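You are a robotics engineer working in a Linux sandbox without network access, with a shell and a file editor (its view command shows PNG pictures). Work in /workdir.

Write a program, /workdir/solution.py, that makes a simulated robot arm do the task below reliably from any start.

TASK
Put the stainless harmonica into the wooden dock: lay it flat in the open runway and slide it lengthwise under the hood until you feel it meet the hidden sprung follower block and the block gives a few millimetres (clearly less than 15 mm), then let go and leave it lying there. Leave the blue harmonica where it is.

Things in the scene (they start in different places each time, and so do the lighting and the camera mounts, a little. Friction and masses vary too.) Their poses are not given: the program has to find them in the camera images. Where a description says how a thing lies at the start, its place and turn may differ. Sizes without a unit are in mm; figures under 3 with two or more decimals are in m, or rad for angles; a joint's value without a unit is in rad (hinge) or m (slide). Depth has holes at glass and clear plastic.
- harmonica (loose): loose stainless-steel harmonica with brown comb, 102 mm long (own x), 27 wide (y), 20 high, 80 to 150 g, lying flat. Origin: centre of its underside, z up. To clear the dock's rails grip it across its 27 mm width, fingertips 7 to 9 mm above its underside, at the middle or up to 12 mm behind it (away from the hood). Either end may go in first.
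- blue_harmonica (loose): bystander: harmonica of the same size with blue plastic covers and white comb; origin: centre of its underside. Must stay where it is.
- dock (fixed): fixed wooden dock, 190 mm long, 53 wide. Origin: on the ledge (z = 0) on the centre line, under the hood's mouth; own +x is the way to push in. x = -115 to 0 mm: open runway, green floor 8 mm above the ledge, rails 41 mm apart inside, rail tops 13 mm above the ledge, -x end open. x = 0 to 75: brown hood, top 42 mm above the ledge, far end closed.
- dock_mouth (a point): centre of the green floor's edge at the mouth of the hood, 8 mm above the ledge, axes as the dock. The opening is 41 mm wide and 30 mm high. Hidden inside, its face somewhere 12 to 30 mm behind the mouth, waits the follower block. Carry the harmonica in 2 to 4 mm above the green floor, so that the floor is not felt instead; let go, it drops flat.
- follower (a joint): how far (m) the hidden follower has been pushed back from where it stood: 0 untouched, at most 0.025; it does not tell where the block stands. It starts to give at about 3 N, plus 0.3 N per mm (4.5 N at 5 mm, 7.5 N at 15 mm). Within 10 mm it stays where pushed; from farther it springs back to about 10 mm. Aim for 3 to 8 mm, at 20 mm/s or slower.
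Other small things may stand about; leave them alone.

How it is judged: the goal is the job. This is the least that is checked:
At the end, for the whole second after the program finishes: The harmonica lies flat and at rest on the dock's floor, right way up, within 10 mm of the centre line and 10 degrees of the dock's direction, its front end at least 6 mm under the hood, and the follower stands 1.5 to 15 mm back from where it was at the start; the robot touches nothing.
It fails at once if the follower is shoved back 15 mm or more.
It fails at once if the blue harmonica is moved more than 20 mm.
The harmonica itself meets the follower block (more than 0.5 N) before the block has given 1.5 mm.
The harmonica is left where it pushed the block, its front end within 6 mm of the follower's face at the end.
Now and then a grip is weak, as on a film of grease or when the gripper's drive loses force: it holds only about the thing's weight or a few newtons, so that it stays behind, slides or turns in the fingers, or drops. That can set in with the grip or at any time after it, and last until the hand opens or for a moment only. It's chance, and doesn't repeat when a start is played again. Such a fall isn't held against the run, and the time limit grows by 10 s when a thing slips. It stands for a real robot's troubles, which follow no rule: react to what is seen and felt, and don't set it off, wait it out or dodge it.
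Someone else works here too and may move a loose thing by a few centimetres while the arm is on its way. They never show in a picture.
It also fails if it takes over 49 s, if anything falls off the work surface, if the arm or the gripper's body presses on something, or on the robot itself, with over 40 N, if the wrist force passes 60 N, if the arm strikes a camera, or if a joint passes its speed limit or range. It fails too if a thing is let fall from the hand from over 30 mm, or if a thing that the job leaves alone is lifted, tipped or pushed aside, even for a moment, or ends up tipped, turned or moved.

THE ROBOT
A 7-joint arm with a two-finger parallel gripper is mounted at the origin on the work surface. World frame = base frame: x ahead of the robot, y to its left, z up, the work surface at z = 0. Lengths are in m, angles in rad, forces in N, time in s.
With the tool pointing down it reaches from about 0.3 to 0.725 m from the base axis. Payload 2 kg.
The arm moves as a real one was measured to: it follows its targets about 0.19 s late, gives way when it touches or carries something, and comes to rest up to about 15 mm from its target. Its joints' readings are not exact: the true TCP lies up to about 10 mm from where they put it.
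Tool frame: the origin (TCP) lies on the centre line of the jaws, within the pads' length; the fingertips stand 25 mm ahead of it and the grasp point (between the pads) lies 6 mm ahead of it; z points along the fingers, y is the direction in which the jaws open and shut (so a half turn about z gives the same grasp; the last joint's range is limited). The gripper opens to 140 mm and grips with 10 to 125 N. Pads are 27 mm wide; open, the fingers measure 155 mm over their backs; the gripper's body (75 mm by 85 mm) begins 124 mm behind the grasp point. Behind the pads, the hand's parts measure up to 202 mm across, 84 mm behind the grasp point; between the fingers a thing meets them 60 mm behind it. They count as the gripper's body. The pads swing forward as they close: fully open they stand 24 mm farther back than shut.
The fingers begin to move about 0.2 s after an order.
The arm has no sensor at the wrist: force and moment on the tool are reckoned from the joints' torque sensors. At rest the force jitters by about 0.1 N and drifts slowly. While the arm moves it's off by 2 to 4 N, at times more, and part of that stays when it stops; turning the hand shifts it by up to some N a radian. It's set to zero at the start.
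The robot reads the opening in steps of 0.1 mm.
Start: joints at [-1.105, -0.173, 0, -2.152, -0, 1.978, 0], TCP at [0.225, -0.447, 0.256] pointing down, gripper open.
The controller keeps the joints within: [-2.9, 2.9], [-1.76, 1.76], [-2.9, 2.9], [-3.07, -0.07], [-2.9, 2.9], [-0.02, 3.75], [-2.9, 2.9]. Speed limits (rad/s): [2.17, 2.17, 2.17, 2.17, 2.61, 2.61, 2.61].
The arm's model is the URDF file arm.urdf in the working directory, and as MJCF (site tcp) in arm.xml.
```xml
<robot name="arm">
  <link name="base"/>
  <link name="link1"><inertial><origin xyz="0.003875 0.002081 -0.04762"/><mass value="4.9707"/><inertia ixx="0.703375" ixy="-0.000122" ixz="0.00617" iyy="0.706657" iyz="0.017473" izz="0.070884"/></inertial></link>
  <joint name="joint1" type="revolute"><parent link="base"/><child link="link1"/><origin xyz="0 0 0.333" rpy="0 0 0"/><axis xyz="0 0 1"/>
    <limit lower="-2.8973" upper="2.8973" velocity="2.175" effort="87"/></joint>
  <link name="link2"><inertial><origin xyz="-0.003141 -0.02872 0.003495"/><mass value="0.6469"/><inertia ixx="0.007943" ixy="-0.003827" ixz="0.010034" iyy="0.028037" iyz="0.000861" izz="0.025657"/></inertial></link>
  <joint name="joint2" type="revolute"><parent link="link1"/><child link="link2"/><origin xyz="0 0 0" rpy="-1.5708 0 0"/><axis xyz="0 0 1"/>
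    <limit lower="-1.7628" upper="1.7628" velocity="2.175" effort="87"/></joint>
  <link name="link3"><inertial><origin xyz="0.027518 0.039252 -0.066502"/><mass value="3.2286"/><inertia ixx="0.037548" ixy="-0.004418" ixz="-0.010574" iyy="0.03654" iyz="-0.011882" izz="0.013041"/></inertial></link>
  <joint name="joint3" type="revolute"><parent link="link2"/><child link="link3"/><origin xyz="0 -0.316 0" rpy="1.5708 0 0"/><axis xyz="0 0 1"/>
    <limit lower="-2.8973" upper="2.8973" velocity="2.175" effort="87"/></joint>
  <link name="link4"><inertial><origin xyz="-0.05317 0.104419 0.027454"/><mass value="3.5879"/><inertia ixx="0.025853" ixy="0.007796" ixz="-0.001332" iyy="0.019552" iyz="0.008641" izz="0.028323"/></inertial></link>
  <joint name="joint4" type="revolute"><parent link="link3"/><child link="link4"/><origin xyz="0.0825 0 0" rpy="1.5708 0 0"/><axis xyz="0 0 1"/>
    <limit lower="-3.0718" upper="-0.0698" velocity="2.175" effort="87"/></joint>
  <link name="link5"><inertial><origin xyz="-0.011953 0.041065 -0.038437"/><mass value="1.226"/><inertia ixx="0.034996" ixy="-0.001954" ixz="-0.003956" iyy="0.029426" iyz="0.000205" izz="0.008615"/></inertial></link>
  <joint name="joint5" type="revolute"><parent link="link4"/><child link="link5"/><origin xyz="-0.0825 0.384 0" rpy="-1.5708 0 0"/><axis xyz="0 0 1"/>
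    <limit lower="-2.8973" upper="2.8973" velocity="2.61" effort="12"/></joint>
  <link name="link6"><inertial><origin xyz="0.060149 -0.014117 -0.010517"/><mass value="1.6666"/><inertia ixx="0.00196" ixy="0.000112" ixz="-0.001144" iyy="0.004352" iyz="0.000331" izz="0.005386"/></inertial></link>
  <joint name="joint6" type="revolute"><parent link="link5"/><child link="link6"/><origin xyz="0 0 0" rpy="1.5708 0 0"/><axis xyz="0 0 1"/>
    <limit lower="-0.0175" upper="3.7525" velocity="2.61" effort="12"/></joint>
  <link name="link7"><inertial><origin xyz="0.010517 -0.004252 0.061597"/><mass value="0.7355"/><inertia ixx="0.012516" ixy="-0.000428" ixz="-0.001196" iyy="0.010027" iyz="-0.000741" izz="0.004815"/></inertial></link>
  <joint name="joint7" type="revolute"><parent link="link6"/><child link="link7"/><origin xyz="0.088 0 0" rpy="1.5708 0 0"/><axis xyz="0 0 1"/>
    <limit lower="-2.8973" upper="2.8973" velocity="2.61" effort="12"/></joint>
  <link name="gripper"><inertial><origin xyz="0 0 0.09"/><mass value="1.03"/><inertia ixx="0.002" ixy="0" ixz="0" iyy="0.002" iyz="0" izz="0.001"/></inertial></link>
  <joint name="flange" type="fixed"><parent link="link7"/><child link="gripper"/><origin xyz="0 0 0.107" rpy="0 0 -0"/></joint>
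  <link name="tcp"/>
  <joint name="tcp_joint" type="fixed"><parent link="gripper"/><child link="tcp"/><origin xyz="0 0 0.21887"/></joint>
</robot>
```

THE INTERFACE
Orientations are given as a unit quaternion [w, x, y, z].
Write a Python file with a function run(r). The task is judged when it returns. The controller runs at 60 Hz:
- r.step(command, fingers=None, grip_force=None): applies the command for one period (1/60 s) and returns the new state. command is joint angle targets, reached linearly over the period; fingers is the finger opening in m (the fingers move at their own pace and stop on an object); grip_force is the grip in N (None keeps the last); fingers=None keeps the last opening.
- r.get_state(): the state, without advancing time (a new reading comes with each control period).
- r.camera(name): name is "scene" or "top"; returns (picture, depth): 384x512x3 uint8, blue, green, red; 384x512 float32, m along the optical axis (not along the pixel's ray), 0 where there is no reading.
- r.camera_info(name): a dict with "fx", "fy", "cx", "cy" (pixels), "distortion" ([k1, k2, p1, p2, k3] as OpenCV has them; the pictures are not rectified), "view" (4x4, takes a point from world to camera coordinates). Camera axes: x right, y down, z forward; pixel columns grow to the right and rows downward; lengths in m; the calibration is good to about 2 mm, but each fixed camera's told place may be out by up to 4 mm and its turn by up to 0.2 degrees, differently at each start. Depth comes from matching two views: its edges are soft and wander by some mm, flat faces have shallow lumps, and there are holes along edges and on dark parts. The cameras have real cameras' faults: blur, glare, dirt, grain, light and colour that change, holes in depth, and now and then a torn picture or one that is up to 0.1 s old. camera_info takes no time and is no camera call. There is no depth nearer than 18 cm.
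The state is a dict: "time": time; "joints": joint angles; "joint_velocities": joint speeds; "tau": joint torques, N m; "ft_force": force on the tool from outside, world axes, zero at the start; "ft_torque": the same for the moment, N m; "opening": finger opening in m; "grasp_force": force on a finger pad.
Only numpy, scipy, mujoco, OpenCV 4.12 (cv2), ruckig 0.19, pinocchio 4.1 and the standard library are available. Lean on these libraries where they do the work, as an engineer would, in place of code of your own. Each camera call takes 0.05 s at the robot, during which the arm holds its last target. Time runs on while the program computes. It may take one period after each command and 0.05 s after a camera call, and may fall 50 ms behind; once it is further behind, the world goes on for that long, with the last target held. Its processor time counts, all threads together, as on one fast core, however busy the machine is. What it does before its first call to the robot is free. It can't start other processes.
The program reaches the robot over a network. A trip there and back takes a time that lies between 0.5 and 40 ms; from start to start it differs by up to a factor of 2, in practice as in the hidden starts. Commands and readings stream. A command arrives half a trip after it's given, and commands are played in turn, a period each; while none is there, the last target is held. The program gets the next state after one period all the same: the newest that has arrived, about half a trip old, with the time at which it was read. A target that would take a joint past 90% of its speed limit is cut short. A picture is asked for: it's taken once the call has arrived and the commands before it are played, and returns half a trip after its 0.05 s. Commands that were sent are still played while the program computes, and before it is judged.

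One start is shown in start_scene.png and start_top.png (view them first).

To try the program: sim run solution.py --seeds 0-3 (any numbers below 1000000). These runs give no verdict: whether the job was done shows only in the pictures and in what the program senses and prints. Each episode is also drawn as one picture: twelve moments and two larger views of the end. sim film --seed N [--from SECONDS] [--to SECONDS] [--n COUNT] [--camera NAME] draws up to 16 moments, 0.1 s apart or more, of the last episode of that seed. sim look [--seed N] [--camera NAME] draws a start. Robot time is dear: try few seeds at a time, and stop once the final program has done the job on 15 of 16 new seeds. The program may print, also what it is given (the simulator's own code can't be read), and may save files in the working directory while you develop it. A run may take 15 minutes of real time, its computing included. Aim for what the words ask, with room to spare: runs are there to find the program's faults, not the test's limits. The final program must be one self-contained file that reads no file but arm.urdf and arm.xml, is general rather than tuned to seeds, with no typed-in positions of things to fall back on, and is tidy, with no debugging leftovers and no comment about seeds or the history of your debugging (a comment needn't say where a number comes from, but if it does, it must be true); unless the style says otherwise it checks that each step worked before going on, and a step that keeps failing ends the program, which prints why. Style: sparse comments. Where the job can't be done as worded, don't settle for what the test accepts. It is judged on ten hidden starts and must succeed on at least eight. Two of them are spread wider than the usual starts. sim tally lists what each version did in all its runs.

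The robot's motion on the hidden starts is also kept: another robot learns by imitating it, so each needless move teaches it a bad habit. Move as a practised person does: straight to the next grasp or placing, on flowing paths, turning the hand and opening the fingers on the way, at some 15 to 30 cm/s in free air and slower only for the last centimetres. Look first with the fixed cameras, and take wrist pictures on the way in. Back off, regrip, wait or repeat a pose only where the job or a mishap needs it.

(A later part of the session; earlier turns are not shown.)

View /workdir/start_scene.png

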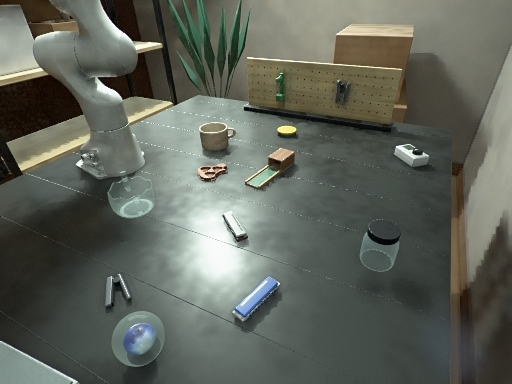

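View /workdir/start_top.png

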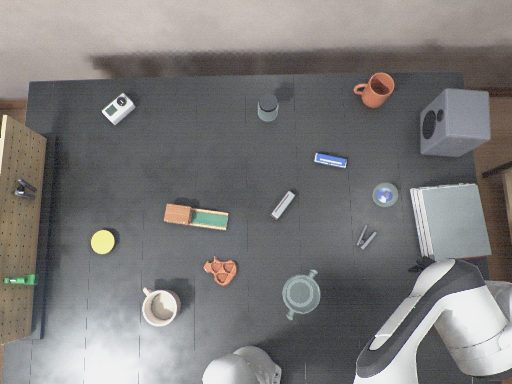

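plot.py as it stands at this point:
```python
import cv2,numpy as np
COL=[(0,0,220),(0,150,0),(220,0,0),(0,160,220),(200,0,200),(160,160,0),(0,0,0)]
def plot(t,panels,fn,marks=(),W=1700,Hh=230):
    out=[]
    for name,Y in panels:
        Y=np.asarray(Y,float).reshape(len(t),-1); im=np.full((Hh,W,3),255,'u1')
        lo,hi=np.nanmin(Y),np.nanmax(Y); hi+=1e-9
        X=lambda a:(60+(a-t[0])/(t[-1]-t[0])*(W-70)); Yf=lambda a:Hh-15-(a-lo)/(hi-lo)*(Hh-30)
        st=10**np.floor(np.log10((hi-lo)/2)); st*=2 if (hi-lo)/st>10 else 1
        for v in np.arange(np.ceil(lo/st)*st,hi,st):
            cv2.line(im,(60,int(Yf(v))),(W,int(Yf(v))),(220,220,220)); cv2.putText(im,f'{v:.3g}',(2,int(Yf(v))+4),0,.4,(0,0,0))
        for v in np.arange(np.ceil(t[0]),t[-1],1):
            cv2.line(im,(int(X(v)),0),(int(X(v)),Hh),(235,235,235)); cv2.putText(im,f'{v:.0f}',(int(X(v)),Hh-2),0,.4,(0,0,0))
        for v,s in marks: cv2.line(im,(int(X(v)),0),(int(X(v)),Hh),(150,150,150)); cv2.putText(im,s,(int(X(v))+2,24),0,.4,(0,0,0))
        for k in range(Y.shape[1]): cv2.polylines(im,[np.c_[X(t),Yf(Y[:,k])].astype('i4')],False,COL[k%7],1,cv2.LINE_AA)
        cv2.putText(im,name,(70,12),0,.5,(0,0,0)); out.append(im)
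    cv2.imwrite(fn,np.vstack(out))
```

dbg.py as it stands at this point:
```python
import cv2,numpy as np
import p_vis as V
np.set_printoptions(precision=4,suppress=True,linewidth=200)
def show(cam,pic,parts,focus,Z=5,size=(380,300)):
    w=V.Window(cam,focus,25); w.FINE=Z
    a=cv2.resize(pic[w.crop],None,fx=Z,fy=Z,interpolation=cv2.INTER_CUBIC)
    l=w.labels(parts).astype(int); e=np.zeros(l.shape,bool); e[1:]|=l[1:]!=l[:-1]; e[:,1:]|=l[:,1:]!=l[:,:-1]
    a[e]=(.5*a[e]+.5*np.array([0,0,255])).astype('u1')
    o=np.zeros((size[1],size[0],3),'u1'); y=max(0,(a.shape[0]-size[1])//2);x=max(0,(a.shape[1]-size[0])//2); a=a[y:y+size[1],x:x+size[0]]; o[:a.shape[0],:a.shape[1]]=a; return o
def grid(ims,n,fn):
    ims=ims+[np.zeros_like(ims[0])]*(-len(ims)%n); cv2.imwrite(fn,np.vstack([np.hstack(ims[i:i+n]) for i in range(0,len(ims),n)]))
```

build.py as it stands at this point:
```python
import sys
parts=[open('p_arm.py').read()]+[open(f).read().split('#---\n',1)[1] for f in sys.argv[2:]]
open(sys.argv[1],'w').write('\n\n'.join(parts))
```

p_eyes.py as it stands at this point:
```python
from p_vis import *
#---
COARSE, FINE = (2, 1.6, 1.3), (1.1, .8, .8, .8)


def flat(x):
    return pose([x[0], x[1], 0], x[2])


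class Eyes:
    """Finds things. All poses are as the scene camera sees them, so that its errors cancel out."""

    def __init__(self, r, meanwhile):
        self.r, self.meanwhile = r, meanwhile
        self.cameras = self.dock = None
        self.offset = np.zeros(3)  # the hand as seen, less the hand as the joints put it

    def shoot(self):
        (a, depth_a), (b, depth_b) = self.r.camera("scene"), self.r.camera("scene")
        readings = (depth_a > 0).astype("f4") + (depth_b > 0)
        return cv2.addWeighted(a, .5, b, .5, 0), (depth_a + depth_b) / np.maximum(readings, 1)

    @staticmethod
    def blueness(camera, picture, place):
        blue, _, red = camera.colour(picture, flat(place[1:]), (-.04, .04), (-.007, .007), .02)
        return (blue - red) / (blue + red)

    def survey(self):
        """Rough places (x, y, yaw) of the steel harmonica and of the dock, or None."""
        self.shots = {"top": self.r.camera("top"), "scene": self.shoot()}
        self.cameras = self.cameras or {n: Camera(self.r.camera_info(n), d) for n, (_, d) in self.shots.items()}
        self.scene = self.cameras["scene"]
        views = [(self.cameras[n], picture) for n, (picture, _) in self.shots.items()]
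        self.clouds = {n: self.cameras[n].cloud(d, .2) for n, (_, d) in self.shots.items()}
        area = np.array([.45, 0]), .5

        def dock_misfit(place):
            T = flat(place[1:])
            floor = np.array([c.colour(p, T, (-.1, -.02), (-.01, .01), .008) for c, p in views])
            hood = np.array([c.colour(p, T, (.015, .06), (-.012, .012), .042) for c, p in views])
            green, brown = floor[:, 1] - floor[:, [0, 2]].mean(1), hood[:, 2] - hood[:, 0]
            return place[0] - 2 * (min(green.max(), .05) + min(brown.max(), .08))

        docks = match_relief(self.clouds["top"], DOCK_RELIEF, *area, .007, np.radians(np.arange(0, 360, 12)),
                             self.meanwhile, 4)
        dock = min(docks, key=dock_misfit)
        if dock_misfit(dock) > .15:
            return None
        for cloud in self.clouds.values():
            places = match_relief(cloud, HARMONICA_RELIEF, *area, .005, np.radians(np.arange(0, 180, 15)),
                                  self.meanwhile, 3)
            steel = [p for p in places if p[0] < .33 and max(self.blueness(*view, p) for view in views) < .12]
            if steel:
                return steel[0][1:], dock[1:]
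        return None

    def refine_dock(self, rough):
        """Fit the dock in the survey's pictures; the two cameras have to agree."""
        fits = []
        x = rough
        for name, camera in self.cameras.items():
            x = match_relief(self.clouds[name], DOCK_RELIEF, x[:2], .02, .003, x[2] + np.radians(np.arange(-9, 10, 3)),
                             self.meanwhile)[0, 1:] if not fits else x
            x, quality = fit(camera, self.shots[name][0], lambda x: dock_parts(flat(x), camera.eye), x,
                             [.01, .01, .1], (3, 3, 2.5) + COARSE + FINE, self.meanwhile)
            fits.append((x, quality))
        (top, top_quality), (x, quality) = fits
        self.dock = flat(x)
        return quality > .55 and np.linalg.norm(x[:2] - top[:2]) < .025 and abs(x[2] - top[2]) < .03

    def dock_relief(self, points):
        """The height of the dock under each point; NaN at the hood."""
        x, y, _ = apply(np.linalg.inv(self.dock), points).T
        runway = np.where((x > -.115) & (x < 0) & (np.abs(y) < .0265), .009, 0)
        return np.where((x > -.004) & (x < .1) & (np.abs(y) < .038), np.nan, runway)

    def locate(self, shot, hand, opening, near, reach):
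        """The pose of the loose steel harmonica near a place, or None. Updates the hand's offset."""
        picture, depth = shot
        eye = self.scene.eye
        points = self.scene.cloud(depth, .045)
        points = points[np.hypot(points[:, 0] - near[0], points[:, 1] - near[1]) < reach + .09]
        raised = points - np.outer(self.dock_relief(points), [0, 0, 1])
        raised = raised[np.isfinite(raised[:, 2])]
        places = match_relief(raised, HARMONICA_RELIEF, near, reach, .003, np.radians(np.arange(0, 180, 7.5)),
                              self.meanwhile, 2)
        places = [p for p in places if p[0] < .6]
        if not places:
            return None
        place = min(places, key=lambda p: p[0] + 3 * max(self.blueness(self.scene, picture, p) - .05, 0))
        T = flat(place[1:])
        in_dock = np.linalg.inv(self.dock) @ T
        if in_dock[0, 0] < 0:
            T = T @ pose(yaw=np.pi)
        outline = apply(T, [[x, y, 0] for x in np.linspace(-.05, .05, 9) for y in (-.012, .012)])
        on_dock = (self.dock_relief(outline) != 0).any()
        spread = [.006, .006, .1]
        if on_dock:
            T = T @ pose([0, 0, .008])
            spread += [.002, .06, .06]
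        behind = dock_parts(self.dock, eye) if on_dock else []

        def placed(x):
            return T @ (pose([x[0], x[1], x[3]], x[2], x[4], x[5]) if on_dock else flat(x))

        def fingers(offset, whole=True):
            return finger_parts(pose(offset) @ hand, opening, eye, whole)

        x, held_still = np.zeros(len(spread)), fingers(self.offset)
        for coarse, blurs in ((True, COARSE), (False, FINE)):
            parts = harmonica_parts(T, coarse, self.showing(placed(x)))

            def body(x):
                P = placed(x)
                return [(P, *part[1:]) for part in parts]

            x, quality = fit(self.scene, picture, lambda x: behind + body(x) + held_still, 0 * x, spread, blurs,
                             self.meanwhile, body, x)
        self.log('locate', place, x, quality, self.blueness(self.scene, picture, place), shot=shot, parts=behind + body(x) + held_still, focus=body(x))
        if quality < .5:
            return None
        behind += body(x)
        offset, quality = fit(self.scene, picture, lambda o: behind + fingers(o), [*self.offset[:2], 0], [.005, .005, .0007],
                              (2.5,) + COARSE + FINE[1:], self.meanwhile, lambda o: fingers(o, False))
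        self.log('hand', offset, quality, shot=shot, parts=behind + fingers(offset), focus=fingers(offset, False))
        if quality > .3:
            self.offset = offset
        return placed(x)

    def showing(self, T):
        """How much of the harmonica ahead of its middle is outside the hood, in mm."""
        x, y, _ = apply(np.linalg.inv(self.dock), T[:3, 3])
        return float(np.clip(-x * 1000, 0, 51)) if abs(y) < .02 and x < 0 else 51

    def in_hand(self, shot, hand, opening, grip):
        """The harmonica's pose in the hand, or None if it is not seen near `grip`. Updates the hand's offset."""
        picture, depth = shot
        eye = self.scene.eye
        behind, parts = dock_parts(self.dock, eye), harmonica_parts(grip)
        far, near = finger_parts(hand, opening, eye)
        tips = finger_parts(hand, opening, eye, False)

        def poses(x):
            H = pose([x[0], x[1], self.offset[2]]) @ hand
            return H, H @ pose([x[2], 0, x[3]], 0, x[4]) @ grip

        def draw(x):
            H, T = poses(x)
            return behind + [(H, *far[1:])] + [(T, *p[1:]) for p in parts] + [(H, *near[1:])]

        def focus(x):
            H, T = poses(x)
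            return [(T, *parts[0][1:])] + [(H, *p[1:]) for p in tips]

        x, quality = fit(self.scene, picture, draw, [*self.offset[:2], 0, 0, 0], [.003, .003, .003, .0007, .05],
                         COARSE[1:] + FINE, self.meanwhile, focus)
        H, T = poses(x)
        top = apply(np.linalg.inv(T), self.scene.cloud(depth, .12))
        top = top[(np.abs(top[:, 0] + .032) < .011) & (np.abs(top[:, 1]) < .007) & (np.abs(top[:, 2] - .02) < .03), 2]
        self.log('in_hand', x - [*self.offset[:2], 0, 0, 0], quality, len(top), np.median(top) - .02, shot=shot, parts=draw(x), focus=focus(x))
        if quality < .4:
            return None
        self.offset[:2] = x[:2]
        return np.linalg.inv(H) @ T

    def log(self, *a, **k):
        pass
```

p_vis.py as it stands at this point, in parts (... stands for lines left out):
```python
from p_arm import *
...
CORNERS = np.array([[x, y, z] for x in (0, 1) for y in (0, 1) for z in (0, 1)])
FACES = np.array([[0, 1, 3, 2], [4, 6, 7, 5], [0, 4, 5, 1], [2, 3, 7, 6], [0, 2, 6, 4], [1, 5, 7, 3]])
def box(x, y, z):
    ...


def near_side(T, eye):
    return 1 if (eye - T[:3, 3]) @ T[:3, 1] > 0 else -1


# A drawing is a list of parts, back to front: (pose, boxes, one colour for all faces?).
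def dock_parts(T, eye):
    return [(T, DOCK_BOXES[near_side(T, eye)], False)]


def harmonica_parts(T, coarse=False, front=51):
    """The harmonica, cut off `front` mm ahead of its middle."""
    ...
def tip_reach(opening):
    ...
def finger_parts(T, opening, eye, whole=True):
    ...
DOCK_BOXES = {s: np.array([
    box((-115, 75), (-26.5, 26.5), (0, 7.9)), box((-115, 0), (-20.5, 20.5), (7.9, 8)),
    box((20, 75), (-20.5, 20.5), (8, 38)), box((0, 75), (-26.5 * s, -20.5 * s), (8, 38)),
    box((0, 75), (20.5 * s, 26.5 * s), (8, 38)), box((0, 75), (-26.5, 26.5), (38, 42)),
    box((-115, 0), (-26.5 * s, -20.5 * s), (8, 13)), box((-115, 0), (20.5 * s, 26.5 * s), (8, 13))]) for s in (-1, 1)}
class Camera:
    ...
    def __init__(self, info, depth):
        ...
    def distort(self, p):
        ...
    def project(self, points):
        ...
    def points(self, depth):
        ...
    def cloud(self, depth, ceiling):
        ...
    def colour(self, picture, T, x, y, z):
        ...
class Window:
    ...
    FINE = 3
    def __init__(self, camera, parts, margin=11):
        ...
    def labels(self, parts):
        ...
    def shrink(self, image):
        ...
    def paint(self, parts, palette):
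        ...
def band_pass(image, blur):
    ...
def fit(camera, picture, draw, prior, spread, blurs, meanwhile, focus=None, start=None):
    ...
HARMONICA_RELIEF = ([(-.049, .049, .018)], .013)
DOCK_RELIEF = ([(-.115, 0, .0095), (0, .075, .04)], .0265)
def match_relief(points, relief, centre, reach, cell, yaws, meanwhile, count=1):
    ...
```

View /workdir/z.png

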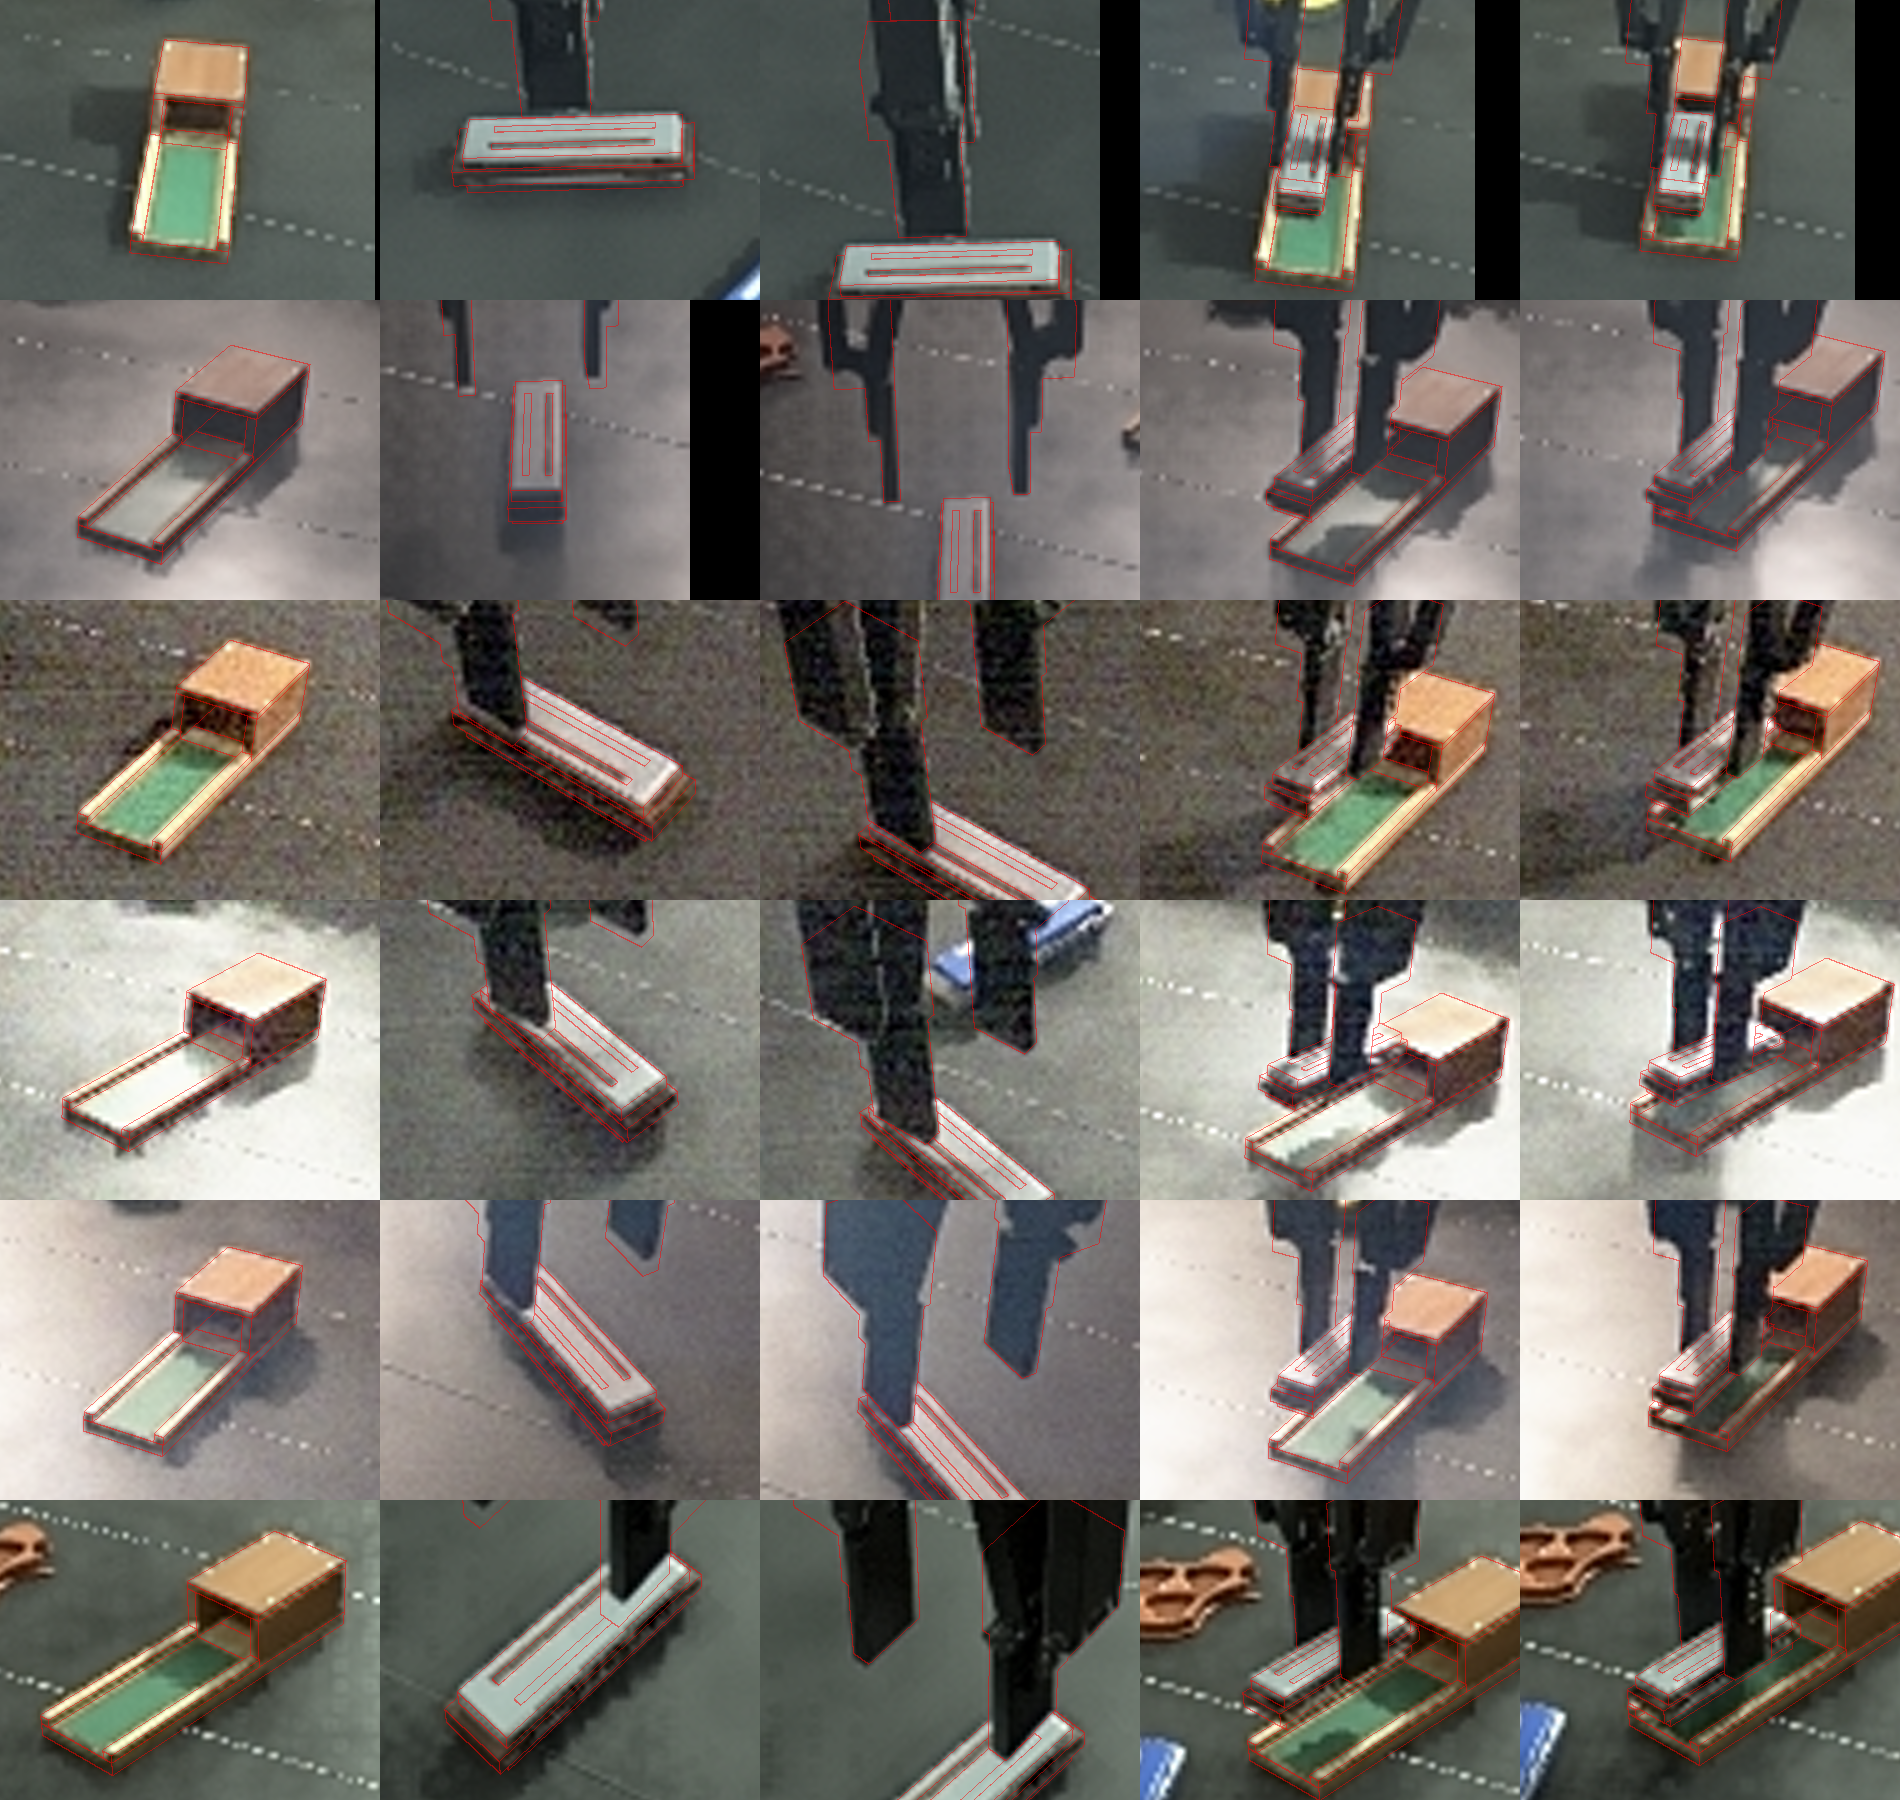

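```bash
cd /workdir; export OMP_NUM_THREADS=1 OPENBLAS_NUM_THREADS=1
python - <<'E'
s=open('p_eyes.py').read()
s=s[:s.index('    def refine_dock')]+'''    def refine_dock(self, rough):
        """Fit the dock in the survey's pictures; the two cameras have to agree."""
        x = match_relief(self.clouds["top"], DOCK_RELIEF, rough[:2], .02, .003,
                         rough[2] + np.radians(np.arange(-9, 10, 3)), self.meanwhile)[0, 1:]
        fits = []
        for name, camera in self.cameras.items():
            x, quality = fit(camera, self.shots[name][0], lambda x: dock_parts(flat(x), camera.eye), x,
                             [.01, .01, .1], (3, 3, 2.5) + COARSE + FINE, self.meanwhile)
            fits.append(x)
        self.dock = flat(x)
        gap = fits[1] - fits[0]
        return quality > .55 and np.linalg.norm(gap[:2]) < .025 and abs(gap[2]) < .03

    def obstacles(self):
        """Points on things over 30 mm high in the survey; large holes in depth count as tall glass."""
        top, depth = self.cameras["top"], self.shots["top"][1]
        holes = cv2.morphologyEx((depth == 0).astype("u1"), cv2.MORPH_OPEN, np.ones((13, 13), "u1")) > 0
        rays = top.rays[holes][::5] @ top.to_world[:3, :3].T
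        glass = top.eye + rays * ((.04 - top.eye[2]) / rays[:, 2:]) + [0, 0, .06]
        solid = top.cloud(cv2.medianBlur(depth, 3), .2)[::3]
        return np.r_[solid[solid[:, 2] > .03], glass]

    def in_dock(self, T):
        return np.linalg.inv(self.dock) @ T

    def dock_relief(self, points):
        """The height of the dock under each point; NaN at the hood."""
        x, y, _ = apply(np.linalg.inv(self.dock), points).T
        runway = np.where((x > -.115) & (x < 0) & (np.abs(y) < .0265), .009, 0)
        return np.where((x > -.004) & (x < .1) & (np.abs(y) < .038), np.nan, runway)

    def showing(self, T):
        """How much of the harmonica ahead of its middle is outside the hood, in mm."""
        x, y, z = self.in_dock(T)[:3, 3]
        return float(np.clip(-x * 1000, 0, 51)) if abs(y) < .02 and x < 0 and z < .02 else 51

    def locate(self, shot, hand, opening, near, reach):
        """The pose of the loose steel harmonica near a place, or None. Updates the hand's offset."""
        picture, depth = shot
        eye = self.scene.eye
        points = self.scene.cloud(depth, .045)
        points = points[np.hypot(points[:, 0] - near[0], points[:, 1] - near[1]) < reach + .09]
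        points = points - np.outer(self.dock_relief(points), [0, 0, 1])
        places = match_relief(points[np.isfinite(points[:, 2])], HARMONICA_RELIEF, near, reach, .0035,
                              np.radians(np.arange(0, 180, 7.5)), self.meanwhile, 2)
        misfits = [p[0] + 6 * max(self.blueness(self.scene, picture, p) - .05, 0) for p in places]
        if min(misfits) > .65:
            return None
        T = flat(places[np.argmin(misfits), 1:])
        if self.in_dock(T)[0, 0] < 0:
            T = T @ pose(yaw=np.pi)
        outline = apply(T, [[x, y, 0] for x in np.linspace(-.05, .05, 9) for y in (-.012, .012)])
        on_dock = (self.dock_relief(outline) != 0).any()
        behind = dock_parts(self.dock, eye) if on_dock else []
        spread = [.008, .008, .1] + ([.001, .04, .04] if on_dock else [])

        def placed(x):
            return T @ (pose([x[0], x[1], FLOOR + x[3]], x[2], x[4], x[5]) if on_dock else flat(x))

        def fingers(shift, whole=True):
            return finger_parts(pose([*shift, 0]) @ hand, opening, eye, whole)

        def fit_harmonica(start, coarse):
            parts, before = harmonica_parts(T, coarse, self.showing(placed(start))), fingers(self.offset)

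            def body(x):
                return moved(parts, placed(x))

            x, quality = fit(self.scene, picture, lambda x: behind + body(x) + before, 0 * start, spread,
                             COARSE if coarse else FINE, self.meanwhile, body, start)
            return x, quality, body(x)

        x, _, drawn = fit_harmonica(np.zeros(len(spread)), True)
        offset, quality = fit(self.scene, picture, lambda o: behind + drawn + fingers(o), self.offset, [.006, .006],
                              (4, 3) + COARSE + FINE[2:], self.meanwhile, lambda o: fingers(o, False))
        if quality > .3 and np.linalg.norm(offset) < .025:
            self.offset = offset
        x, quality, _ = fit_harmonica(x, False)
        return placed(x) if quality > .5 else None

    def in_hand(self, shot, hand, opening, grip):
        """The harmonica's pose in the hand, or None if it is not seen near `grip`. Updates the hand's offset."""
        eye = self.scene.eye
        behind, body = dock_parts(self.dock, eye), harmonica_parts(grip)
        (far, near), tips = finger_parts(hand, opening, eye), finger_parts(hand, opening, eye, False)

        def poses(x):
            H = pose([x[0], x[1], 0]) @ hand
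            return H, H @ pose([x[2], 0, x[3]], 0, x[4]) @ grip

        def draw(x):
            H, T = poses(x)
            return behind + moved([far], H) + moved(body, T) + moved([near], H)

        def focus(x):
            H, T = poses(x)
            return moved(body[:1], T) + moved(tips, H)

        x, quality = fit(self.scene, shot[0], draw, [*self.offset, 0, 0, 0], [.003, .003, .003, .0005, .05],
                         COARSE + FINE, self.meanwhile, focus)
        if quality < .4:
            return None
        self.offset = x[:2]
        H, T = poses(x)
        return np.linalg.inv(H) @ T
'''
s=s.replace("self.offset = np.zeros(3)  # the hand as seen, less the hand as the joints put it","self.offset = np.zeros(2)  # x and y of the hand as seen, less those that the joints give")
s=s.replace("(1.1, .8, .8, .8)\n","(1.1, .8, .8, .8)  # blur in pixels, one fitting step each\nFLOOR = .008\n")
open('p_eyes.py','w').write(s)
s=open('p_vis.py').read()
s=s.replace('''def dock_parts(T, eye):''','''def moved(parts, T):
    return [(T, boxes, plain) for _, boxes, plain in parts]


def dock_parts(T, eye):''')
open('p_vis.py','w').write(s)
E
cat > p_job.py <<'E'
from p_eyes import *
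#---
HALF_LENGTH = .051
GRIP_BEHIND, GRIP_HEIGHT = .006, .008  # where the fingertips take the harmonica
OPEN, AJAR, GRIP_FORCE = .056, .044, 50
HOVER = .085  # TCP height for looking at the loose harmonica
CARRY, GLIDE = .038, FLOOR + .003  # heights of its underside on the way and in the dock
RUN_UP, DEEPEST = -.013, .038  # its front end at the start of the slide, and at most
PUSH_SPEED, GIVE = .015, .0055
ATTEMPTS = 5


class Mishap(Exception):
    """A step went wrong; the harmonica has to be let go, found and gripped again."""


class Job:
    def __init__(self, r):
        self.arm = Arm(r)
        self.eyes = Eyes(r, lambda: None)
        self.grip = None  # the harmonica's pose in the hand; its x points to the end that goes in
        self.face = None  # where the follower first stood, once it may have been moved

    @property
    def hand(self):
        return pose([*self.eyes.offset, 0]) @ self.arm.hand

    @property
    def front(self):
        """How far the harmonica's front end is under the hood."""
        return apply(self.eyes.in_dock(self.hand @ self.grip), [HALF_LENGTH, 0, 0])[0]

    def hand_goal(self, T):
        """The arm's xy, z and yaw that put the gripped harmonica at T."""
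        H = T @ np.linalg.inv(self.grip)
        yaw = self.arm.goal[3]
        return H[:2, 3] - self.eyes.offset, H[2, 3], yaw + wrap(heading(H) - yaw)

    def runway(self, front, height):
        return self.hand_goal(self.eyes.dock @ pose([front - HALF_LENGTH, 0, height]))

    def plan_grasp(self, T, dock):
        """Choose the end to go in and the hand's turn for the least turning; returns xy, z, yaw."""
        options = []
        for end in (heading(T), heading(T) + np.pi):
            turn = wrap(heading(dock) - end)
            for k in range(-4, 4):
                yaw = end + k * np.pi
                wrist = np.arctan2(T[1, 3], T[0, 3]) - yaw, np.arctan2(dock[1, 3], dock[0, 3]) - yaw - turn
                if np.abs(wrist).max() < 2.6:
                    options.append((abs(yaw - self.arm.goal[3]) + 1.5 * abs(turn), end, yaw))
        _, end, yaw = min(options)
        hand = pose([-GRIP_BEHIND, 0, GRIP_HEIGHT + tip_reach(.027)], yaw - end)
        self.grip = np.linalg.inv(hand)
        H = pose(T[:3, 3], end) @ hand
        return H[:2, 3] - self.eyes.offset, H[2, 3], yaw

    def step(self):
        self.arm.tick()
        if self.arm.fingers == 0 and self.arm.state["opening"] < .019:
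            self.near, self.reach = self.hand[:2, 3], .11
            raise Mishap("the harmonica slipped out of the fingers")

    def travel(self, xy, z, yaw, hang, radius):
        """Go to a pose, keeping what hangs below the TCP clear of the things within `radius` of the way."""
        arm = self.arm
        start = arm.ref
        length = np.linalg.norm(xy - start[:2]) + 1e-6
        way = (xy - start[:2]) / length
        offsets = self.obstacles[:, :2] - start[:2]
        along = offsets @ way
        close = np.linalg.norm(offsets - np.outer(along.clip(0, length), way), axis=1) < radius
        along, needed = along[close], self.obstacles[close, 2] + hang + .015
        cruise = needed.max(initial=z)
        if cruise > start[2]:
            arm.aim(z=cruise)
            clear = needed[along < radius + .04].max(initial=min(start[2] + .01, cruise))
            while arm.ref[2] < clear - .002:
                self.step()
        duration = max(length / .28, abs(yaw - start[3]) / 1.3) + .2
        arm.aim(xy, cruise, yaw, climb=.2 if cruise > start[2] else np.clip((start[2] - z) / duration, .05, .2))
        while not arm.settled(.002):
            yield
            self.step()
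            level = needed[along > (arm.ref[:2] - start[:2]) @ way - radius].max(initial=z)
            if level < arm.goal[2] - .01 or level == z != arm.goal[2]:
                arm.aim(z=level)

    def look(self):
        """A picture with the hand at rest, the hand's pose by the joints, and the opening."""
        hand, opening = self.arm.hand, self.arm.state["opening"]
        return self.eyes.shoot(), hand, opening

    def lower(self, tolerance=.001):
        """Finish the move that is under way; False if something holds the hand up."""
        arm = self.arm
        resting = arm.state["ft_force"][2]
        while not arm.settled(tolerance):
            self.step()
            if arm.state["ft_force"][2] - resting > 6 and arm.hand[2, 3] > arm.goal[2] + .002:
                break
        return arm.hand[2, 3] < arm.goal[2] + .002

    def approach(self):
        """Find both things, and fit the dock while the hand is on its way to the harmonica."""
        arm, eyes = self.arm, self.eyes
        for _ in range(3):
            found = eyes.survey()
            if found:
                break
        else:
            raise Stop("the steel harmonica and the dock are not both in sight")
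        harmonica, dock = found
        eyes.meanwhile = arm.keep_moving
        self.obstacles = eyes.obstacles()
        self.near, self.reach = harmonica[:2], .07
        xy, _, yaw = self.plan_grasp(flat(harmonica), flat(dock))
        arm.fingers = OPEN
        move = self.travel(xy, HOVER, yaw, .025, .05)
        next(move, None)
        fitted = eyes.refine_dock(dock)
        for _ in move:
            pass
        for _ in range(2):
            if not fitted:
                eyes.shots["scene"] = eyes.shoot()
                fitted = eyes.refine_dock(dock)
        if not fitted:
            raise Stop("the dock cannot be made out clearly")
        others = self.obstacles[np.isfinite(eyes.dock_relief(self.obstacles))]
        x, y, _ = apply(np.linalg.inv(eyes.dock), others).T
        others = others[(np.abs(x - .04) > .07) | (np.abs(y) > .05)]
        hood = [[x, y, .042] for x in (0, .037, .075) for y in (-.026, 0, .026)]
        self.obstacles = np.r_[others, apply(eyes.dock, hood)]

    def find(self):
        """Look at the harmonica from above it, already sinking toward it while the picture is worked on."""
        arm = self.arm
        for retry in range(3):
            view = self.look()
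            if not retry:
                arm.aim(z=HOVER - .013, climb=.04)
            T = self.eyes.locate(*view, self.near, self.reach + .05 * retry)
            if T is not None:
                return T
            arm.aim(z=HOVER + .04 * (retry + 1))
            self.lower()
        raise Stop("the harmonica is not to be seen lying flat")

    def pick(self):
        """Grip the harmonica; True if it lies in the runway."""
        arm, eyes = self.arm, self.eyes
        T = self.find()
        self.near, self.reach = T[:2, 3], .07
        D = eyes.in_dock(T)
        in_runway = abs(D[1, 3]) < .012 and -.075 < D[0, 3] < 0 and abs(heading(D)) < .2 and D[2, 3] < FLOOR + .004
        if in_runway:
            T = eyes.dock @ pose([D[0, 3], D[1, 3].clip(-.003, .003), FLOOR])
        xy, z, yaw = self.plan_grasp(T, eyes.dock)
        arm.aim(xy, yaw=yaw, speed=.15)
        while np.linalg.norm(arm.ref[:2] - xy) > .018 or abs(arm.ref[3] - yaw) > .25:
            self.step()
        arm.aim(z=z, speed=.15, climb=.09)
        if not self.lower():
            raise Mishap("the fingers came down on something")
        arm.fingers, arm.grip_force = 0, GRIP_FORCE
        for _ in range(45):
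            self.step()
            if arm.state["grasp_force"] > .7 * GRIP_FORCE:
                break
        arm.wait(.08)
        if not .021 < arm.state["opening"] < .03:
            raise Mishap("the fingers did not close on the harmonica's width")
        self.grip[2, 3] = T[2, 3] - arm.hand[2, 3]
        return in_runway

    def carry(self):
        """Bring the harmonica over the runway, see how it sits in the hand, and lower it between the rails."""
        arm = self.arm
        for _ in self.travel(*self.runway(RUN_UP, CARRY), -self.grip[2, 3], .06):
            pass
        self.near, self.reach = self.hand[:2, 3], .07
        view = self.look()
        arm.aim(z=self.runway(RUN_UP, CARRY - .012)[1], climb=.045)
        seen = self.eyes.in_hand(*view, self.grip)
        turned = seen is None or abs(seen[2, 0]) > .1
        if not turned:
            self.grip[0, 3] = seen[0, 3]
        arm.aim(*self.runway(RUN_UP, GLIDE), speed=.05, climb=.045)
        if not self.lower() or turned:
            raise Mishap("the harmonica does not sit straight in the hand or between the rails")

    def push(self):
        """Slide the harmonica in until the follower has given.

        The force is read from the servo's load on the joint with the best lever, against its load in
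        the free slide just before; that is far quieter than the reported force.
        """
        arm = self.arm
        levers = self.eyes.dock[:3, 0] @ jacobian(arm.state["joints"])[:3]
        joint = 0 if abs(levers[0]) > .2 else 3
        pad_room = -(np.linalg.inv(self.grip)[0, 3] + .0135 - HALF_LENGTH)
        arm.aim(*self.runway(min(DEEPEST, pad_room - .002) + .003, GLIDE), speed=PUSH_SPEED, climb=.03)
        start, loads, contact, force = self.front, [], None, 0.
        while not arm.resting > 20:
            self.step()
            front, load = self.front, arm.residual[joint] / levers[joint]
            if front < start + .003:
                continue
            if contact is None:
                loads.append(load)
            if len(loads) < 12:
                continue
            force = load - np.median(loads[-36:-6])
            if contact is None and force > 1.3:
                contact = front
            elif force < .6:
                contact = None
            if contact is not None:
                goal = contact + GIVE if self.face is None else np.clip(self.face + GIVE, contact + .002, contact + GIVE)
                if front > goal - DELAY * DT * PUSH_SPEED or force > 6.5 or (contact < .006 and force > 2.5):
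                    break
        arm.restart()
        self.near, self.reach = (self.hand @ self.grip)[:2, 3], .04
        if contact is None:
            raise Mishap("the follower was not felt")
        if contact < .006:
            raise Mishap("the harmonica caught at the mouth")
        if self.face is None and force > 2.5:
            self.face = contact
        if force < 3.6:
            raise Mishap(f"the harmonica slid in the fingers at {force:.1f} N")
        if front < goal - .003:
            raise Mishap("the follower did not give")
        arm.wait(.15)
        print(f"follower met {1000 * contact:.1f} mm in, pushed {1000 * (self.front - contact):.1f} mm, {force:.1f} N")

    def let_go(self, opening):
        arm = self.arm
        low = arm.state["opening"] > .019
        if low:
            arm.restart()
        arm.fingers = opening
        for _ in range(30):
            if not low or arm.state["opening"] > opening - .008:
                break
            arm.tick()
        arm.aim(None if low else self.near - self.eyes.offset, HOVER)
        while not arm.settled(.002):
            arm.tick()

    def check(self, front):
        T = self.eyes.locate(*self.look(), self.near, .03)
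        if T is None:
            print("the last picture is unclear; going by touch")
            return
        D = self.eyes.in_dock(T)
        if abs(D[1, 3]) > .01 or abs(heading(D)) > .17 or D[0, 3] + HALF_LENGTH < front - .008:
            raise Mishap("the harmonica does not lie where it was pushed")

    def run(self):
        self.approach()
        for _ in range(ATTEMPTS):
            try:
                if self.pick():
                    self.arm.aim(*self.runway(max(self.front - .012, min(self.front, RUN_UP)), GLIDE), speed=.05, climb=.03)
                    self.lower()
                else:
                    self.carry()
                self.push()
                front = self.front
                self.let_go(AJAR)
                self.check(front)
                return
            except Mishap as mishap:
                print(f"{self.arm.state['time']:.1f} s: {mishap}")
                self.let_go(OPEN)
        raise Stop(f"no success in {ATTEMPTS} attempts")


def run(r):
    try:
        Job(r).run()
        print("the harmonica is docked")
    except Stop as reason:
        print(f"stopped: {reason}")
E
cat > p_dev.py <<'E'
#---
import pickle,traceback,sys
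np.set_printoptions(precision=4,suppress=True,linewidth=200)
LOG,FITS,SHOTS=[],[],[]
_tick,_fit,_run,_shoot=Arm.tick,fit,run,Eyes.shoot
JOB=[]
def tick(self):
    _tick(self); f=sys._getframe(1); names=[]
    while f and len(names)<8: names.append(f.f_code.co_name); f=f.f_back
    tag=next((n for n in names if n in('find','pick','carry','push','let_go','check','approach')),'run')
    j=JOB[0]; LOG.append((tag,self.command,self.ref,self.state,self.residual.copy(),j.front if j.grip is not None and j.eyes.dock is not None else 0))
Arm.tick=tick
def fit(camera,picture,draw,prior,spread,blurs,meanwhile,focus=None,start=None):
    x,q=_fit(camera,picture,draw,prior,spread,blurs,meanwhile,focus,start); n=sys._getframe(1).f_code.co_name
    FITS.append((n,camera is JOB[0].eyes.scene,picture,draw(x),(focus or draw)(x),q))
    if VERBOSE or q<.6: print(f'  {JOB[0].arm.state["time"]:.2f} {n} {x if n!="in_hand" else x-prior} q={q:.2f}')
    return x,q
def shoot(self):
    s=_shoot(self); j=JOB[0]; SHOTS.append((sys._getframe(2).f_code.co_name,s,j.arm.state,self.offset.copy(),None if j.grip is None else j.grip.copy())); return s
Eyes.shoot=shoot
_init=Job.__init__
def init(self,r): JOB.append(self); _init(self,r)
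Job.__init__=init
_loc=Eyes.locate
def locate(self,*a):
    T=_loc(self,*a)
    if T is not None and self.in_dock(T)[2,3]>.003:
        D=self.in_dock(T); print(f'  SEEN front {1e3*(D[0,3]+.051):.1f} y {1e3*D[1,3]:.1f} z {1e3*D[2,3]:.1f} rpy {np.degrees(pin.rpy.matrixToRpy(D[:3,:3])).round(1)} offset {(self.offset*1e3).round(1)}')
    return T
Eyes.locate=locate
VERBOSE=True
def run(r):
    try: _run(r)
    except Exception: print(traceback.format_exc())
    e=JOB[0].eyes; k=f'{e.scene.eye[0]*1e4:.0f}'
    print('id',k,'t',r.get_state()['time'])
    pickle.dump(dict(log=LOG,fits=FITS,shots=SHOTS,first=e.shots,info={n:r.camera_info(n) for n in('top','scene')},dock=e.dock),open(f'data/r_{k}.pkl','wb'))
E
cat > v7.py <<'E'
import pickle,sys
from p_job import *
from plot import plot
from dbg import *
ims=[];pan=[]
for k in sys.argv[1:]:
    d=pickle.load(open(f'data/r_{k}.pkl','rb')); L=d['log']; cams={n:Camera(d['info'][n],d['first'][n][1]) for n in('top','scene')}
    for i,(n,sc,pic,parts,focus,q) in enumerate(d['fits']):
        if not sc or (n=='fit_harmonica' and len(focus)==2) or n=='locate': continue
        im=show(cams['scene'],pic,parts,focus); cv2.putText(im,f'{k} {n} {q:.2f}',(3,14),0,.5,(0,255,255)); ims.append(im)
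grid(ims,4,'z2.png')
t=np.array([l[3]['time'] for l in L]); T=np.array([hand_pose(l[3]['joints']) for l in L]); C=np.array([l[2] for l in L]); C=np.r_[C[:1].repeat(5,0),C[:-5]]
marks=[(t[i],L[i][0]) for i in range(len(L)) if i==0 or L[i][0]!=L[i-1][0]]
P=T[:,:3,3]; sp=np.r_[0,np.linalg.norm(np.diff(P,axis=0),axis=1)/np.diff(t)]
plot(t,[('err',np.clip((P-C[:,:3])*1e3,-6,6)),('speed, z, front, opening, grip',np.c_[np.clip(sp*300,0,100),np.clip(P[:,2]*1e3,0,100),np.clip([l[5]*1e3 for l in L],-20,50),np.clip([l[3]['opening']*1e3 for l in L],0,60),[l[3]['grasp_force'] for l in L]]),('tilt',np.degrees(np.c_[T[:,0,2],T[:,1,2]])),('res',np.clip([l[4] for l in L],-3,5)),('F',[l[3]['ft_force'] for l in L])],'z.png',marks,Hh=260)
E
python build.py dev.py p_vis.py p_eyes.py p_job.py p_dev.py; sim run dev.py --seeds 0-2
```

```text
seed 0: ran (15.01 s, 0.08 s of it while the program computed)
  peaks (forces smoothed over 0.04 s; joint_speed as a share of its limit): {'wrist_N': 5.42, 'joint_speed': 0.59}
  printed:
      0.60 refine_dock [0.5238 0.2521 1.2852] q=0.90
      0.83 refine_dock [0.5211 0.2476 1.2863] q=0.83
      2.78 fit_harmonica [-0.0014  0.0025  0.0697] q=0.76
      2.87 locate [-0.0042  0.0041] q=0.68
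      2.93 fit_harmonica [-0.0009  0.0028  0.0769] q=0.89
      7.28 in_hand [-0.0006  0.0015 -0.0014 -0.0004  0.0281] q=0.74
    follower met 33.8 mm in, pushed 3.8 mm, 4.3 N
      13.48 fit_harmonica [0.0049 0.0012 0.0807 0.0004 0.0069 0.0196] q=0.90
      13.58 locate [-0.0059  0.0042] q=0.82
      13.68 fit_harmonica [ 0.0065  0.0005  0.1126  0.0002 -0.0018  0.0196] q=0.90
      SEEN front 29.8 y -1.9 z 8.2 rpy [ 1.1 -0.1  0.2] offset [-5.9  4.2]
    the harmonica is docked
    id 8017 t 13.6833
seed 1: ran (26.24 s, 0.18 s of it while the program computed)
  peaks (forces smoothed over 0.04 s; joint_speed as a share of its limit): {'wrist_N': 7.32, 'joint_speed': 0.69}
  printed:
      0.57 refine_dock [0.5702 0.2248 1.8405] q=0.92
      0.79 refine_dock [0.5756 0.2137 1.8363] q=0.94
      2.50 fit_harmonica [ 0.0017 -0.007  -0.0027] q=0.86
      2.60 locate [-0.003   0.0032] q=0.23
      2.65 fit_harmonica [ 0.0016 -0.0068 -0.0046] q=0.88
      6.40 in_hand [-0.0032  0.0021  0.0002 -0.0001 -0.0504] q=0.77
    follower met 22.6 mm in, pushed 5.4 mm, 4.2 N
      11.70 fit_harmonica [ 0.0008 -0.0013 -0.0094  0.0001  0.0454  0.0156] q=0.84
      11.80 locate [-0.004  -0.0006] q=0.84
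      11.90 fit_harmonica [ 0.001  -0.0016 -0.0034  0.0001  0.0567 -0.0335] q=0.92
      SEEN front 14.0 y -1.3 z 8.1 rpy [-1.9  3.3 -0.4] offset [-4.  -0.6]
    11.9 s: the harmonica does not lie where it was pushed
      12.61 fit_harmonica [-0.0007 -0.0017 -0.0167 -0.      0.028   0.0083] q=0.84
      12.68 locate [-0.004   0.0005] q=0.78
      12.78 fit_harmonica [-0.001  -0.0013 -0.0039 -0.0004  0.0529 -0.0202] q=0.91
      SEEN front 15.6 y -1.1 z 7.6 rpy [-1.2  3.  -0.4] offset [-4.   0.5]
    follower met 21.7 mm in, pushed 5.0 mm, 5.5 N
      18.29 fit_harmonica [ 0.004  -0.0012  0.0076  0.0001  0.0712  0.0191] q=0.87
      18.41 locate [-0.0039 -0.0014] q=0.83
      18.51 fit_harmonica [ 0.0048 -0.0009  0.0107 -0.0001  0.0819  0.0001] q=0.91
      SEEN front 16.8 y -1.0 z 7.9 rpy [0.  4.7 0.4] offset [-3.9 -1.4]
    18.5 s: the harmonica does not lie where it was pushed
      19.27 fit_harmonica [ 0.0019 -0.001   0.0018  0.0001  0.0593  0.025 ] q=0.88
      19.39 locate [-0.0044  0.0007] q=0.84
      19.49 fit_harmonica [ 0.0025 -0.0011  0.0081 -0.0003  0.0733 -0.0147] q=0.91
      SEEN front 18.0 y -1.2 z 7.7 rpy [-0.8  4.2  0.3] offset [-4.4  0.7]
    follower met 17.9 mm in, pushed 3.6 mm, 6.5 N
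      24.63 fit_harmonica [ 0.0002 -0.0001 -0.0963 -0.      0.0382  0.0223] q=0.87
      24.75 locate [-0.0047  0.0014] q=0.83
      24.83 fit_harmonica [-0.0004 -0.0002 -0.1223 -0.0001  0.0642  0.011 ] q=0.91
      SEEN front 20.2 y -0.1 z 7.9 rpy [0.6 3.7 0.3] offset [-4.7  1.4]
    the harmonica is docked
    id 8060 t 24.8333
seed 2: ran (39.3 s, 0.15 s of it while the program computed)
  peaks (forces smoothed over 0.04 s; joint_speed as a share of its limit): {'wrist_N': 8.46, 'joint_speed': 0.57}; upsets: ['harmonica was moved 19 mm at 1.8 s']
  printed:
      0.61 refine_dock [0.4828 0.0689 1.3262] q=0.87
      0.93 refine_dock [0.478  0.0677 1.3231] q=0.85
      3.33 fit_harmonica [ 0.002  -0.0019  0.1063] q=0.53
      3.48 locate [-0.0026  0.0088] q=0.80
      3.58 fit_harmonica [ 0.0025 -0.0017  0.0978] q=0.88
      8.36 in_hand [-0.001  -0.0026 -0.0011 -0.0007  0.015 ] q=0.78
    follower met 26.7 mm in, pushed 5.7 mm, 4.3 N
      13.93 fit_harmonica [-0.0005 -0.0025  0.0008 -0.      0.0478 -0.013 ] q=0.66
      14.05 locate [-0.0058  0.0071] q=0.78
      14.18 fit_harmonica [-0.0003 -0.005   0.0256 -0.      0.0914 -0.0539] q=0.74
      SEEN front 9.7 y -4.5 z 8.0 rpy [-3.1  5.2  0.7] offset [-5.8  7.1]
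    14.2 s: the harmonica does not lie where it was pushed
      14.92 fit_harmonica [ 0.0011 -0.0023 -0.011  -0.0002  0.0382 -0.0108] q=0.68
      15.03 locate [-0.0065  0.0075] q=0.77
      15.15 fit_harmonica [ 0.0034 -0.0054  0.0378 -0.0002  0.0843 -0.0565] q=0.77
      SEEN front 13.4 y -4.9 z 7.8 rpy [-3.2  4.8  1.4] offset [-6.5  7.5]
    follower met 14.5 mm in, pushed 5.5 mm, 6.0 N
      20.79 fit_harmonica [ 0.0021 -0.0016 -0.0478  0.0001  0.0181 -0.0226] q=0.66
      20.91 locate [-0.0068  0.0083] q=0.79
      21.04 fit_harmonica [ 0.0029 -0.0031 -0.055   0.0001  0.0232 -0.0343] q=0.68
      SEEN front 11.2 y -6.1 z 8.1 rpy [-2.   1.3 -4. ] offset [-6.8  8.3]
    21.0 s: the harmonica does not lie where it was pushed
      21.74 fit_harmonica [ 0.0007 -0.0013  0.02    0.0002 -0.0011 -0.0095] q=0.69
      21.86 locate [-0.0061  0.0063] q=0.79
      21.98 fit_harmonica [ 0.0006 -0.0017 -0.0095  0.0004 -0.0231  0.0079] q=0.70
      SEEN front 15.2 y -4.4 z 8.4 rpy [ 0.5 -1.3 -8.9] offset [-6.1  6.3]
    25.7 s: the follower did not give
      27.25 fit_harmonica [ 0.0023 -0.0014  0.0429  0.      0.0713 -0.0064] q=0.84
      27.35 locate [-0.0057  0.0054] q=0.80
      27.43 fit_harmonica [ 0.0039 -0.0005  0.0752 -0.0001  0.0748 -0.0029] q=0.88
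      SEEN front 28.3 y -3.6 z 7.9 rpy [-0.2  4.3  3.5] offset [-5.7  5.4]
    31.0 s: the follower did not give
      32.52 fit_harmonica [ 0.0024 -0.0027 -0.1027  0.0001  0.0504 -0.0088] q=0.64
      32.67 locate [-0.0059  0.0069] q=0.79
      32.80 fit_harmonica [ 0.0014 -0.006  -0.135   0.0011  0.0369 -0.0461] q=0.69
      SEEN front 10.0 y -7.9 z 9.1 rpy [-2.6  2.1 -1. ] offset [-5.9  6.9]
    36.7 s: the follower did not give
    stopped: no success in 5 attempts
    id 8235 t 37.9167
seed 0 drawn, picture: /workdir/pics/film_17_0.png
seed 1 drawn, picture: /workdir/pics/film_17_1.png
seed 2 drawn, picture: /workdir/pics/film_17_2.png
3 run
```

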